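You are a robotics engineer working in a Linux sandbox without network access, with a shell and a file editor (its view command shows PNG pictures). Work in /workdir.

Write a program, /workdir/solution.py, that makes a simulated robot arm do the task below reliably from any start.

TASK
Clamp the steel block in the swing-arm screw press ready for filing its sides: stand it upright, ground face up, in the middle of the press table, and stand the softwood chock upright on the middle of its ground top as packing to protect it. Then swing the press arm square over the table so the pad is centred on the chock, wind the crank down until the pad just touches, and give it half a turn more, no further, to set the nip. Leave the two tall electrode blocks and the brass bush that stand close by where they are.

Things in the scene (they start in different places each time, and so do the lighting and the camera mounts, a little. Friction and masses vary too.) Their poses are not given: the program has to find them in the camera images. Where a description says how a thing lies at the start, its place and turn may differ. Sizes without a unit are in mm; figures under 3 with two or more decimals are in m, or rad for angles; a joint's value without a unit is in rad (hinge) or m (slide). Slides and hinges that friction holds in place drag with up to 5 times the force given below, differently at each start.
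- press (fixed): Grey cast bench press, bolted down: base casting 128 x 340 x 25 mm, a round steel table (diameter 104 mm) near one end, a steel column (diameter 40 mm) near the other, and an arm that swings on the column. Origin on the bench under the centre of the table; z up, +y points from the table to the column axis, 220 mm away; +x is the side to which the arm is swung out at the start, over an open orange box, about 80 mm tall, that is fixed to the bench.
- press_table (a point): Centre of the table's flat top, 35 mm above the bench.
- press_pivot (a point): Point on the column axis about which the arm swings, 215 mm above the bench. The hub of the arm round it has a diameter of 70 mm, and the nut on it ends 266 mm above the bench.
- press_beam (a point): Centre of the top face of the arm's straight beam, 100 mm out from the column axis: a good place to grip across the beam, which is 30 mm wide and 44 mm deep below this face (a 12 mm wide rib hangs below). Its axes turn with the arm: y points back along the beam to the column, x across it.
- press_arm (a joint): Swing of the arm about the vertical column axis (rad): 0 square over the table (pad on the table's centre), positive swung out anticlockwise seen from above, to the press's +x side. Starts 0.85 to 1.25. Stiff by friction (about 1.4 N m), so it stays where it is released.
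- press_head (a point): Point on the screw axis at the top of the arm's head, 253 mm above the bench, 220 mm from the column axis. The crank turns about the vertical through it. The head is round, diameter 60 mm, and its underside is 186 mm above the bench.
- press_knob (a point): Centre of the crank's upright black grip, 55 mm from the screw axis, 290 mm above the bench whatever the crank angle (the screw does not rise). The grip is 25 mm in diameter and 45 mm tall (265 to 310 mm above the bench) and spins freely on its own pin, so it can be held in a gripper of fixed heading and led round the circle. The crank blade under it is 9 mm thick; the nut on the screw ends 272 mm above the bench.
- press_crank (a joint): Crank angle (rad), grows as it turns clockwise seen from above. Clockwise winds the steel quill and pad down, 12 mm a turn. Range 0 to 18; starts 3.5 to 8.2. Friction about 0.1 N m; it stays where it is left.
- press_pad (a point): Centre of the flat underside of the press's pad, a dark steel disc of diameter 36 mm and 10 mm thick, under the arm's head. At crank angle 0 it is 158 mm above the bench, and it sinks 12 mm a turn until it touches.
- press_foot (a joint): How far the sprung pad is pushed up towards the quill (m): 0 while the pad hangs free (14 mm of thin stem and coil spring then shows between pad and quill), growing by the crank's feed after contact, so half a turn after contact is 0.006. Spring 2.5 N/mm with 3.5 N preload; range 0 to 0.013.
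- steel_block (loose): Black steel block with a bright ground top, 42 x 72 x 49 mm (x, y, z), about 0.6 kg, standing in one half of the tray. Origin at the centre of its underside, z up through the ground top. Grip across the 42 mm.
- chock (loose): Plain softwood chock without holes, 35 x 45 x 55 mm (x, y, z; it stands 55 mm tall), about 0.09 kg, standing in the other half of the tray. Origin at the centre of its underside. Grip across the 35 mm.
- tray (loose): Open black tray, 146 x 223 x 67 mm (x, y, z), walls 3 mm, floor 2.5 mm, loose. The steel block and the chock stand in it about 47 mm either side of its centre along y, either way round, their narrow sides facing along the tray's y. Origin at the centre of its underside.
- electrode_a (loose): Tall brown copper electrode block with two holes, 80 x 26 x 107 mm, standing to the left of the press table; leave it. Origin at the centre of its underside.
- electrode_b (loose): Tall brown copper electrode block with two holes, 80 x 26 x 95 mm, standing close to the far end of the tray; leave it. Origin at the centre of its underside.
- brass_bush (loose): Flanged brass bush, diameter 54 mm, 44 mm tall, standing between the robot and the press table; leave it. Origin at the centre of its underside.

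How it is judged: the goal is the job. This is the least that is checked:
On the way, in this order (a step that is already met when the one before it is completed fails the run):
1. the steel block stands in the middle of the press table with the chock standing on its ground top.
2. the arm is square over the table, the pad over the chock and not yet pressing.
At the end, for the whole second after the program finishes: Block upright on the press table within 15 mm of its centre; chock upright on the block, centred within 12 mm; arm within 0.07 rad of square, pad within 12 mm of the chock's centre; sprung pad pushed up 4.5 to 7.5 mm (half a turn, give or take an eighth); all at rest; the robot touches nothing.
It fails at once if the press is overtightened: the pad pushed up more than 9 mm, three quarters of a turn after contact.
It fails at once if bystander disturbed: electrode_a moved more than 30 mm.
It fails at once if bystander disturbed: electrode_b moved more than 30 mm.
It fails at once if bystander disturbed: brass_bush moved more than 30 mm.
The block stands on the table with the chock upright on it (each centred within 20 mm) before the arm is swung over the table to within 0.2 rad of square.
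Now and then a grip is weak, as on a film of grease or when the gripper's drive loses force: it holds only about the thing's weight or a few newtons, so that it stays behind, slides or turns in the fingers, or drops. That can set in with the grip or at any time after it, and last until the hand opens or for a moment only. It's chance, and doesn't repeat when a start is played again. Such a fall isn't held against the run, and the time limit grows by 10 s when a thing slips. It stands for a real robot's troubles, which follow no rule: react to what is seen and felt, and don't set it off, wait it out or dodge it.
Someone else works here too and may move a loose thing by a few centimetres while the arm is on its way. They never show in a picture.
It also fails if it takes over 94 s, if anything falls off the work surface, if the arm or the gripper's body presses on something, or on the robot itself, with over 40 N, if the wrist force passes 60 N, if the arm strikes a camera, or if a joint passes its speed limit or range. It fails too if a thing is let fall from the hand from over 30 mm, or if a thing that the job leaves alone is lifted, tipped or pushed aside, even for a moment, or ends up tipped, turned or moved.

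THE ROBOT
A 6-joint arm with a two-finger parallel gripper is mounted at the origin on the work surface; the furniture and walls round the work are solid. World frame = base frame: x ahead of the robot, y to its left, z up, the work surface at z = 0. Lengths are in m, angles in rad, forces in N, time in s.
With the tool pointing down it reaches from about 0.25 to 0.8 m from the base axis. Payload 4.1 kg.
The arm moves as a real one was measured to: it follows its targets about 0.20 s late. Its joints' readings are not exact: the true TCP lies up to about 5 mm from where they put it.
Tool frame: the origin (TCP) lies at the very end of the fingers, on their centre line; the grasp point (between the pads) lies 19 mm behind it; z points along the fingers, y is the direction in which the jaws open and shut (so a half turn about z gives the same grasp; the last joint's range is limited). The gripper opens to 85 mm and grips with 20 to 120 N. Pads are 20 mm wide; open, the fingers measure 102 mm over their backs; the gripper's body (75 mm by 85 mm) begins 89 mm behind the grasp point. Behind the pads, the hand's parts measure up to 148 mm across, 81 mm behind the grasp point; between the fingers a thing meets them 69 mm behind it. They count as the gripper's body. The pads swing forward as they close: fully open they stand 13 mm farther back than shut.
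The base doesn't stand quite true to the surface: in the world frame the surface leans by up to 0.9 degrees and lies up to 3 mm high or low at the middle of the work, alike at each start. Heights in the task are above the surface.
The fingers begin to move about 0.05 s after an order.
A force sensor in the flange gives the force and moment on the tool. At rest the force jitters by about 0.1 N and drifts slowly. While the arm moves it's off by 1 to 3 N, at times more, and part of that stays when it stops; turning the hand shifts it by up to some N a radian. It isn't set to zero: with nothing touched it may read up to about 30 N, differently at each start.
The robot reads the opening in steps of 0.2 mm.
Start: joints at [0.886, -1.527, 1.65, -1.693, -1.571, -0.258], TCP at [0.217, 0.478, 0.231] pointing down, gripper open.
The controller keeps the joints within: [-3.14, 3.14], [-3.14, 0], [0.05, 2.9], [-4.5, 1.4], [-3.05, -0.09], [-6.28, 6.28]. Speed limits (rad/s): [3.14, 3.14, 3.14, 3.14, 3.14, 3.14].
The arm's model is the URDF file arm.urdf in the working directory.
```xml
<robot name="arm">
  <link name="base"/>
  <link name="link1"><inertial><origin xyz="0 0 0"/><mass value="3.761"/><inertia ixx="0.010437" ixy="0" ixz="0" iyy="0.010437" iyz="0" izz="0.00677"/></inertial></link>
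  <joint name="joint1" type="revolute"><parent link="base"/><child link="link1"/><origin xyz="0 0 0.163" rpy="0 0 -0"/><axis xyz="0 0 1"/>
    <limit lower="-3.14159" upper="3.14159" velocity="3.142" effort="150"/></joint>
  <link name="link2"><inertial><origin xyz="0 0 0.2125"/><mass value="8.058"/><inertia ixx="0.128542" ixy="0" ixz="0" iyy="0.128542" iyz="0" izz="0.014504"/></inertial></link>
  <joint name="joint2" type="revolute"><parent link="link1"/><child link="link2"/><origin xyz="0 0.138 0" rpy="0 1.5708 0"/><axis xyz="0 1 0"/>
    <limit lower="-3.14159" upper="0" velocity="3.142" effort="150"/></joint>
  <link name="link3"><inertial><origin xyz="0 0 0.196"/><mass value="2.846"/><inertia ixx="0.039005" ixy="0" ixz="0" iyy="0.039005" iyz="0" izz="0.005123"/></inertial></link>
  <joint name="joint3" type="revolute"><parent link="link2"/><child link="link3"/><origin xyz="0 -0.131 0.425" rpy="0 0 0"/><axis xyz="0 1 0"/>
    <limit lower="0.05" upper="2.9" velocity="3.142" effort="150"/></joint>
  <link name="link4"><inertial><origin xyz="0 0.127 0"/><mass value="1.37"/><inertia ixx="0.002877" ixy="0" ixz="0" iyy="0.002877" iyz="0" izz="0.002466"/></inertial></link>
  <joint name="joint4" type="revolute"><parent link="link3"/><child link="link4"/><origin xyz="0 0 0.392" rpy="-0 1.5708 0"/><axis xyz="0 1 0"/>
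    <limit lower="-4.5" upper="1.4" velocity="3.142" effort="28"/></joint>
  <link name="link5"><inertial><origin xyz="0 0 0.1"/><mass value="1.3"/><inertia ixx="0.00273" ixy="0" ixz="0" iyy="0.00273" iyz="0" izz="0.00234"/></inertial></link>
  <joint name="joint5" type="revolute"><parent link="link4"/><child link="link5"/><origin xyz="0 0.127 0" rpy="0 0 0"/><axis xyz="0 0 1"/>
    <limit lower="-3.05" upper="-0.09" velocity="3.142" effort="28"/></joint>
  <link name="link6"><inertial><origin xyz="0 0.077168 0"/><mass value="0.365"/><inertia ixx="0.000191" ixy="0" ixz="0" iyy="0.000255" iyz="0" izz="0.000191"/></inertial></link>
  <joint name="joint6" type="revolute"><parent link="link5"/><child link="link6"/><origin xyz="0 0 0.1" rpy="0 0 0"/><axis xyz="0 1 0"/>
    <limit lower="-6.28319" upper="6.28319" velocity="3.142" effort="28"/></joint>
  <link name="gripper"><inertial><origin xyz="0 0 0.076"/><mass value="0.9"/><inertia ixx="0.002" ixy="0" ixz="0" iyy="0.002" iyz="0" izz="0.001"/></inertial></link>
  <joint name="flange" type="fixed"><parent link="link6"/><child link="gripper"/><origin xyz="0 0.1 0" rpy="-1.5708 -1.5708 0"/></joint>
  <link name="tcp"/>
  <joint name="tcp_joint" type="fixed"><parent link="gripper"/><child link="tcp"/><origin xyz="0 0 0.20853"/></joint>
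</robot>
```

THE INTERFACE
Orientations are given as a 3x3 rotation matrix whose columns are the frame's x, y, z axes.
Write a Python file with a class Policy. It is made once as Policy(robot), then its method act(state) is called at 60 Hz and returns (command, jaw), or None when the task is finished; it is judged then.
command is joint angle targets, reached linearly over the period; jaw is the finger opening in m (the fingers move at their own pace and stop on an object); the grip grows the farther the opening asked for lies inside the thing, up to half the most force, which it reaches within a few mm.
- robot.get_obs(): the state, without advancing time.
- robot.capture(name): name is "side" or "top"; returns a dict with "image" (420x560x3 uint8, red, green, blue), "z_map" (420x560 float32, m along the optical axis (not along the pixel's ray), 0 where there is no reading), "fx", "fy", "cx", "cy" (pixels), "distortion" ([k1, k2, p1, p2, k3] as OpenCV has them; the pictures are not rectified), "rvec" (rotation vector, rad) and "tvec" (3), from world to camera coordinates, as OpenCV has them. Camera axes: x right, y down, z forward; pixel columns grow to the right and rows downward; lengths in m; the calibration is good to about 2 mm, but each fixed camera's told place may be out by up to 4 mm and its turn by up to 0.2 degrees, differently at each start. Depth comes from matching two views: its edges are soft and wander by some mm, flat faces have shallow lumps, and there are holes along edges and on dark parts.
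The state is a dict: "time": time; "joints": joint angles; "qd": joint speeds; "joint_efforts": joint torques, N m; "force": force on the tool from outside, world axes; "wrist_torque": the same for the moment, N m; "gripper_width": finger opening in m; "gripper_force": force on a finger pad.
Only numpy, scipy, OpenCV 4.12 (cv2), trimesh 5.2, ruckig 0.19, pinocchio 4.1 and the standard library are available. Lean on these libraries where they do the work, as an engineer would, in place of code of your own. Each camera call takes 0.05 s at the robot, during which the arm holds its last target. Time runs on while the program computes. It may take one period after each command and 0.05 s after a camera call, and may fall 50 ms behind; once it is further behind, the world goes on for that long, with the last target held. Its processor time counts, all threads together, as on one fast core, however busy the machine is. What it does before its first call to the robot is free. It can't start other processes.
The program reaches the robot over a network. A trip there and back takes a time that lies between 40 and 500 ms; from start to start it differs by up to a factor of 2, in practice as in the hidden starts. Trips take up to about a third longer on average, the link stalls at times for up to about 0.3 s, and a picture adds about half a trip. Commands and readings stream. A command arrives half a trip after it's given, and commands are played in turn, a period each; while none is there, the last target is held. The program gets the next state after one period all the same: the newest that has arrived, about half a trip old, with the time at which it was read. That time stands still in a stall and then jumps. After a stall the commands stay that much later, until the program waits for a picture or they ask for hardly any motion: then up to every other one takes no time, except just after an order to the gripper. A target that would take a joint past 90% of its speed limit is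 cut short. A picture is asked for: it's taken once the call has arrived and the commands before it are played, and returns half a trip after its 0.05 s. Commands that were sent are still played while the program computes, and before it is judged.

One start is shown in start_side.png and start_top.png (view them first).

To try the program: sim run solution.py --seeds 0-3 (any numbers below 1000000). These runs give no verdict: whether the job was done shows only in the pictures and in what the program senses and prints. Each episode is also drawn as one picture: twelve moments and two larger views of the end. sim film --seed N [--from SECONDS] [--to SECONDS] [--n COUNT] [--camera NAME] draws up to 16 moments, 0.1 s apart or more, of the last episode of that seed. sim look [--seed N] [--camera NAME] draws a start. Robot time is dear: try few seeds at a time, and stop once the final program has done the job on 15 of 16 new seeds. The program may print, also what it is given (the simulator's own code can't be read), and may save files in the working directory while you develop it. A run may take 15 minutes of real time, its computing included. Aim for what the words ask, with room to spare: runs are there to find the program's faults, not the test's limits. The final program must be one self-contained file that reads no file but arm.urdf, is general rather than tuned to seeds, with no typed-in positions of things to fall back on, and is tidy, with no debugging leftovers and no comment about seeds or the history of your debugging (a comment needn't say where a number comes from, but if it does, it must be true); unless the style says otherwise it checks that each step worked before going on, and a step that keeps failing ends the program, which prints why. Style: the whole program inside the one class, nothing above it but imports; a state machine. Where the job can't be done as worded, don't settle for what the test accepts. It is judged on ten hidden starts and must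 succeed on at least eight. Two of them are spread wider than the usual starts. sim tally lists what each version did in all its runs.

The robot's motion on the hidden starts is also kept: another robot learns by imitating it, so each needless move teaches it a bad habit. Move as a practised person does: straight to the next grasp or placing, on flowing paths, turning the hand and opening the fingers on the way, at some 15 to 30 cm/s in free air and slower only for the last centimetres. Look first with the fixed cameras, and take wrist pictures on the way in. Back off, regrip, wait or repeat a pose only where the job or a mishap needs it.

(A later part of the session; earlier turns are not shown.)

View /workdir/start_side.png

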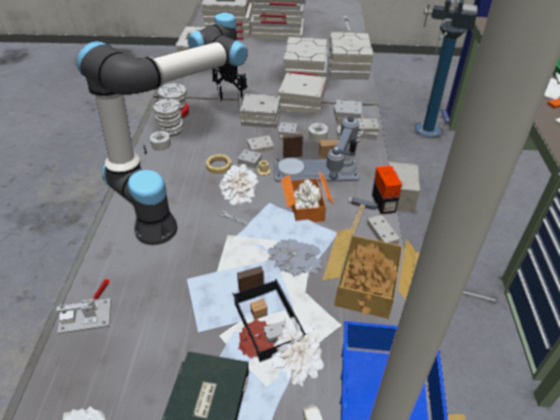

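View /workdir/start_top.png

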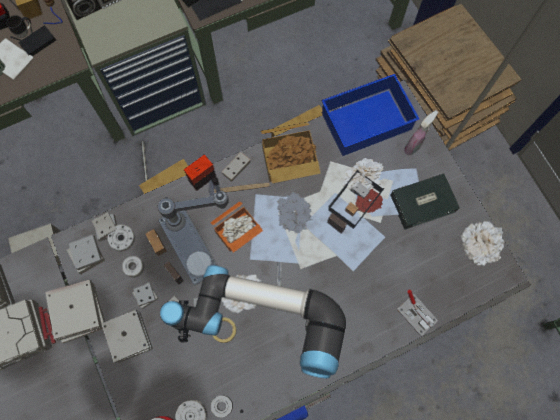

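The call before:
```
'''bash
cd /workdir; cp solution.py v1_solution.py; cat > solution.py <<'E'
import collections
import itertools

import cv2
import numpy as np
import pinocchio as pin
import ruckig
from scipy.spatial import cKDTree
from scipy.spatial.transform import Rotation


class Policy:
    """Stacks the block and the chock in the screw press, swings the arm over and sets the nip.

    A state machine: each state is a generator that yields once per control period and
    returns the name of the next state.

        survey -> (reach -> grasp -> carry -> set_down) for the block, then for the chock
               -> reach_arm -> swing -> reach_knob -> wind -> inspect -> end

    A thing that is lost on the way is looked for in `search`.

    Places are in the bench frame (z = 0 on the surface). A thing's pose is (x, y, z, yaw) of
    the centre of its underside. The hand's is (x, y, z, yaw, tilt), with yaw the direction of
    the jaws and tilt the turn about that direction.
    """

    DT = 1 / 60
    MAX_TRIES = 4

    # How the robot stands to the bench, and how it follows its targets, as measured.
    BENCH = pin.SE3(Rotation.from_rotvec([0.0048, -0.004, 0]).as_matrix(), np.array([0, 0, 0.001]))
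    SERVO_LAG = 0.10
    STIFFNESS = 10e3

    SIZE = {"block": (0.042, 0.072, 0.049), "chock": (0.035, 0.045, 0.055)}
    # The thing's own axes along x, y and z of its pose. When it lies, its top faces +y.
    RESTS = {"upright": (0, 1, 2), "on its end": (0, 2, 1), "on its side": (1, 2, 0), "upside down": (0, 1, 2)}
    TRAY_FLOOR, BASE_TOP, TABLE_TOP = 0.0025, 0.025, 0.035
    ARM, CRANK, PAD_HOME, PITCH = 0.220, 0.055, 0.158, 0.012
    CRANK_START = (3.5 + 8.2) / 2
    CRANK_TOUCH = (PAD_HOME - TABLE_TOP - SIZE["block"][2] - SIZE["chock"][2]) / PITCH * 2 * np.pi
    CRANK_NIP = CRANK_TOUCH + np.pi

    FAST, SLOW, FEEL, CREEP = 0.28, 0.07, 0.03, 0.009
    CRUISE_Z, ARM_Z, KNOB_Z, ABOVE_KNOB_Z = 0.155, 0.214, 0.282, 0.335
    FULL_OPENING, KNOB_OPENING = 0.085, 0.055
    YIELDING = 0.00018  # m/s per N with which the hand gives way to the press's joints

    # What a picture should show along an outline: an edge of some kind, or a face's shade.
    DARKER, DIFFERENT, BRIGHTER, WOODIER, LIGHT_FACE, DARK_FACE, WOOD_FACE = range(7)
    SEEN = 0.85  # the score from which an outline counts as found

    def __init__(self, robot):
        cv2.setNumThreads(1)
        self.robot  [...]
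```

View /workdir/pics/a.png

```text
press [0.466 0.337] [-1.644  1.199  6.538] [1.7  1.58 1.86 1.63] 0.2199350050762018
tray [ 0.438 -0.361  0.     1.383] [ 2.6   1.79  1.73 -0.07  0.98  1.27] [-7.4 48.2 95.7] [ -1.9 -42.8  87.5] set()
    reach 0.95 [66. 12.  0. 59. 12.  0.]
press [0.497 0.335] [-1.581  1.107  7.838] [1.9  1.68 1.73 1.37] 0.22054399295706154
tray [ 0.453 -0.236  0.     1.828] [2.73 2.47 1.88 0.2  1.24 1.33] [  8.1 -49.2  84.9] [-6.4 45.3 93.2] set()
    reach 0.81 [66. 12.  0. 59. 12.  0.]
press [0.455 0.322] [-1.501  1.234  4.498] [1.89 1.38 1.57 1.45] 0.2190983151370345
tray [ 0.52  -0.38   0.     0.282] [ 2.41  1.83  1.76 -0.08  1.03  0.71] [ 5.4 46.7 91.3] [  0. -47.  90.] {'block'}
    reach 0.94 [66. 12.  0. 59. 12.  0.]
press [0.48  0.321] [-1.389  1.167  6.388] [1.83 1.42 1.57 1.41] 0.2199519419733196
tray [ 0.521 -0.199  0.     2.872] [ 2.55  2.08  1.72 -0.01  0.85  1.38] [ -4.  -43.7  90. ] [ 1.3 47.3 91.3] set()
    reach 0.75 [66. 12.  0. 59. 12.  0.]
press [0.476 0.343] [-1.658  1.099  4.738] [1.2  1.49 1.55 1.46] 0.22075715330010082
tray [ 0.466 -0.378  0.     2.518] [ 2.53  1.49  1.45 -0.14  0.95  1.29] [ 2.3 46.7 87.5] [ -8.4 -49.3  88.1] set()
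    reach 0.87 [66.    10.371  0.    59.    12.     0.   ]
press [0.498 0.337] [-1.402  1.159  6.048] [1.71 1.38 1.74 1.44] 0.220218917538019
tray [ 0.467 -0.235  0.     2.748] [ 2.36  2.14  1.39 -0.11  0.97  1.13] [-11.2  45.8  93.2] [-11.6 -44.   91.3] set()
    reach 0.87 [66. 12.  0. 59. 12.  0.]
press [0.49  0.359] [-1.588  1.033  4.428] [1.68 1.15 1.76 1.35] 0.2201168863977384
tray [ 0.522 -0.339  0.     0.19 ] [ 2.51  1.81  1.39 -0.06  0.93  1.36] [ 10.3 -47.   91.9] [ 1.4 43.8 86.8] set()
    reach 1.09 [66. 12.  0. 59. 12.  0.]
press [0.48  0.365] [-1.609  0.946  6.788] [1.39 1.52 1.66 0.96] 0.22033719560866694
tray [ 0.452 -0.228  0.     2.097] [ 2.54  2.36  1.61 -0.06  1.05  1.48] [ -5.  -48.   91.3] [ 7.3 48.7 88.7] set()
    reach 1.02 [66.    11.098  0.    59.    12.     0.   ]
press [0.465 0.334] [-1.489  1.062  7.948] [2.05 1.47 1.89 1.13] 0.21957378562236393
tray [ 0.435 -0.339  0.     1.415] [ 2.7   1.86  1.58 -0.04  1.08  1.57] [-11.7 -47.3  95.7] [ 9.5 49.  86.2] set()
    reach 0.79 [66.    10.467  0.    59.    12.     0.   ]
press [0.488 0.335] [-1.628  1.099  4.718] [1.82 1.35 1.53 1.25] 0.22032252235160632
tray [ 0.464 -0.286  0.     0.748] [1.97 1.71 1.81 0.   0.88 1.27] [  1.4 -44.9  93.8] [-1.7 53.  88.1] set()
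    reach 0.78 [60.  9.  0. 59. 12.  0.]
press [0.451 0.343] [-1.664  1.213  5.528] [1.75 1.51 1.83 1.17] 0.22032625427293523
tray [ 0.366 -0.341  0.     1.108] [2.54 1.88 1.68 0.11 0.88 1.46] [  1.3 -49.1  94.5] [10.7 50.  90. ] set()
    reach 0.8 [66. 10.  0. 59. 12.  0.]
press [0.462 0.345] [-1.437  1.171  4.418] [1.71 1.32 1.75 1.5 ] 0.2206756923871761
tray [ 0.39  -0.307  0.     0.813] [ 2.12  1.91  1.52 -0.08  0.93  1.5 ] [  9.7 -48.3  91.9] [11.4 42.4 86.2] set()
    reach 0.89 [66. 12.  0. 59. 12.  0.]
press [0.461 0.368] [-1.621  0.94   4.118] [1.84 1.56 2.01 1.43] 0.2202334413193595
tray [ 0.43  -0.401  0.     2.985] [ 2.66  2.12  1.52 -0.09  0.84  1.46] [ 9.3 48.7 92.6] [ -9.3 -53.3  90.6] set()
    reach 0.87 [60.  9.  0. 59. 12.  0.]
press [0.451 0.341] [-1.592  1.073  6.098] [1.8  1.58 1.78 1.39] 0.22053025451428002
tray [ 0.369 -0.244  0.     2.823] [ 2.67  2.45  1.5  -0.07  1.09  1.5 ] [ 9.7 49.4 89.4] [ -9.4 -52.6  93.8] set()
    reach 0.81 [60.  9.  0. 59. 12.  0.]
press [0.477 0.352] [-1.405  1.156  7.858] [1.78 1.55 1.61 1.42] 0.2198950725939948
tray [ 0.424 -0.3    0.     2.133] [2.7  2.06 1.84 0.12 1.07 1.47] [-3.7 44.  89.4] [  0.5 -51.   86.2] set()
    reach 0.82 [60.  9.  0. 59. 12.  0.]
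press [0.485 0.349] [-1.666  0.965  5.168] [1.9  1.43 1.95 1.24] 0.21914393994017167
tray [ 0.355 -0.337  0.     1.112] [ 2.25  1.86  1.43 -0.02  0.97  1.47] [-2.5 43.4 95.1] [  1.  -52.3  93.8] set()
    reach 0.9 [60.  9.  0. 59. 12.  0.]
press [0.478 0.334] [-1.567  1.175  4.198] [1.84 1.55 1.82 1.49] 0.2198917887268407
tray [ 0.366 -0.288  0.     2.537] [ 2.67  2.28  1.54 -0.04  0.97  1.52] [ 7.6 48.3 91.3] [ 10.6 -50.6  91.3] set()
    reach 0.85 [66.     9.209  0.    59.    12.     0.   ]
press [0.471 0.367] [-1.649  1.178  5.958] [1.81 1.38 1.75 1.28] 0.22035158880714584
tray [ 0.454 -0.376  0.     1.515] [ 2.54  1.76  1.53 -0.03  0.92  1.08] [ 0.4 46.  95.7] [  6.1 -48.7  82.4] set()
    reach 0.76 [66.    10.353  0.    59.    12.     0.   ]
press [0.488 0.321] [-1.564  0.951  6.598] [1.29 1.48 1.53 1.3 ] 0.21994852470392437
tray [ 0.485 -0.317  0.     2.615] [ 2.24  1.68  1.41 -0.08  1.02  1.41] [11.3 46.1 84.3] [ -4.3 -44.4  91.3] set()
    reach 0.78 [66. 12.  0. 59. 12.  0.]
press [0.457 0.361] [-1.672  1.151  6.788] [1.85 1.49 1.72 1.19] 0.22028419592298246
tray [ 0.372 -0.237  0.     1.917] [2.88 2.69 1.99 0.24 1.04 1.37] [-7.6 43.8 86.8] [ -8.8 -44.6  84.9] set()
    reach 0.76 [66. 12.  0. 59. 12.  0.]
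press [0.463 0.331] [-1.511  1.104  6.788] [1.88 1.37 1.58 1.28] 0.21949170089129622
tray [ 0.413 -0.238  0.     2.552] [2.52 2.14 1.71 0.02 1.01 1.11] [ 4.3 47.6 89.4] [ -5.7 -47.   87.5] set()
    reach 0.78 [66. 12.  0. 59. 12.  0.]
press [0.481 0.346] [-1.637  1.195  5.858] [1.91 1.41 2.   1.41] 0.22055048958433549
tray [ 0.438 -0.348  0.     0.972] [2.4  1.59 1.92 0.2  0.96 1.34] [11.  48.7 89.4] [ -4.3 -48.3  90. ] set()
    reach 0.74 [66.  11.7  0.  59.  12.   0. ]
press [0.491 0.351] [-1.651  1.061  6.108] [1.33 1.3  1.53 1.31] 0.22028000254557237
tray [ 0.413 -0.168  0.     2.84 ] [ 2.58  2.41  1.5  -0.15  0.92  1.28] [-12.3 -46.3  90. ] [-11.4  47.   90.6] set()
    reach 1.05 [66. 12.  0. 59. 12.  0.]
press [0.468 0.327] [-1.472  1.134  7.558] [1.58 1.6  1.51 1.28] 0.22045760448768148
tray [ 0.39  -0.254  0.     2.688] [ 2.63  2.15  1.4  -0.1   1.01  1.34] [-0.3 51.3 91.3] [ 10.4 -48.8  86.2] set()
    reach 0.78 [66.    10.606  0.    59.    11.998  0.   ]
```

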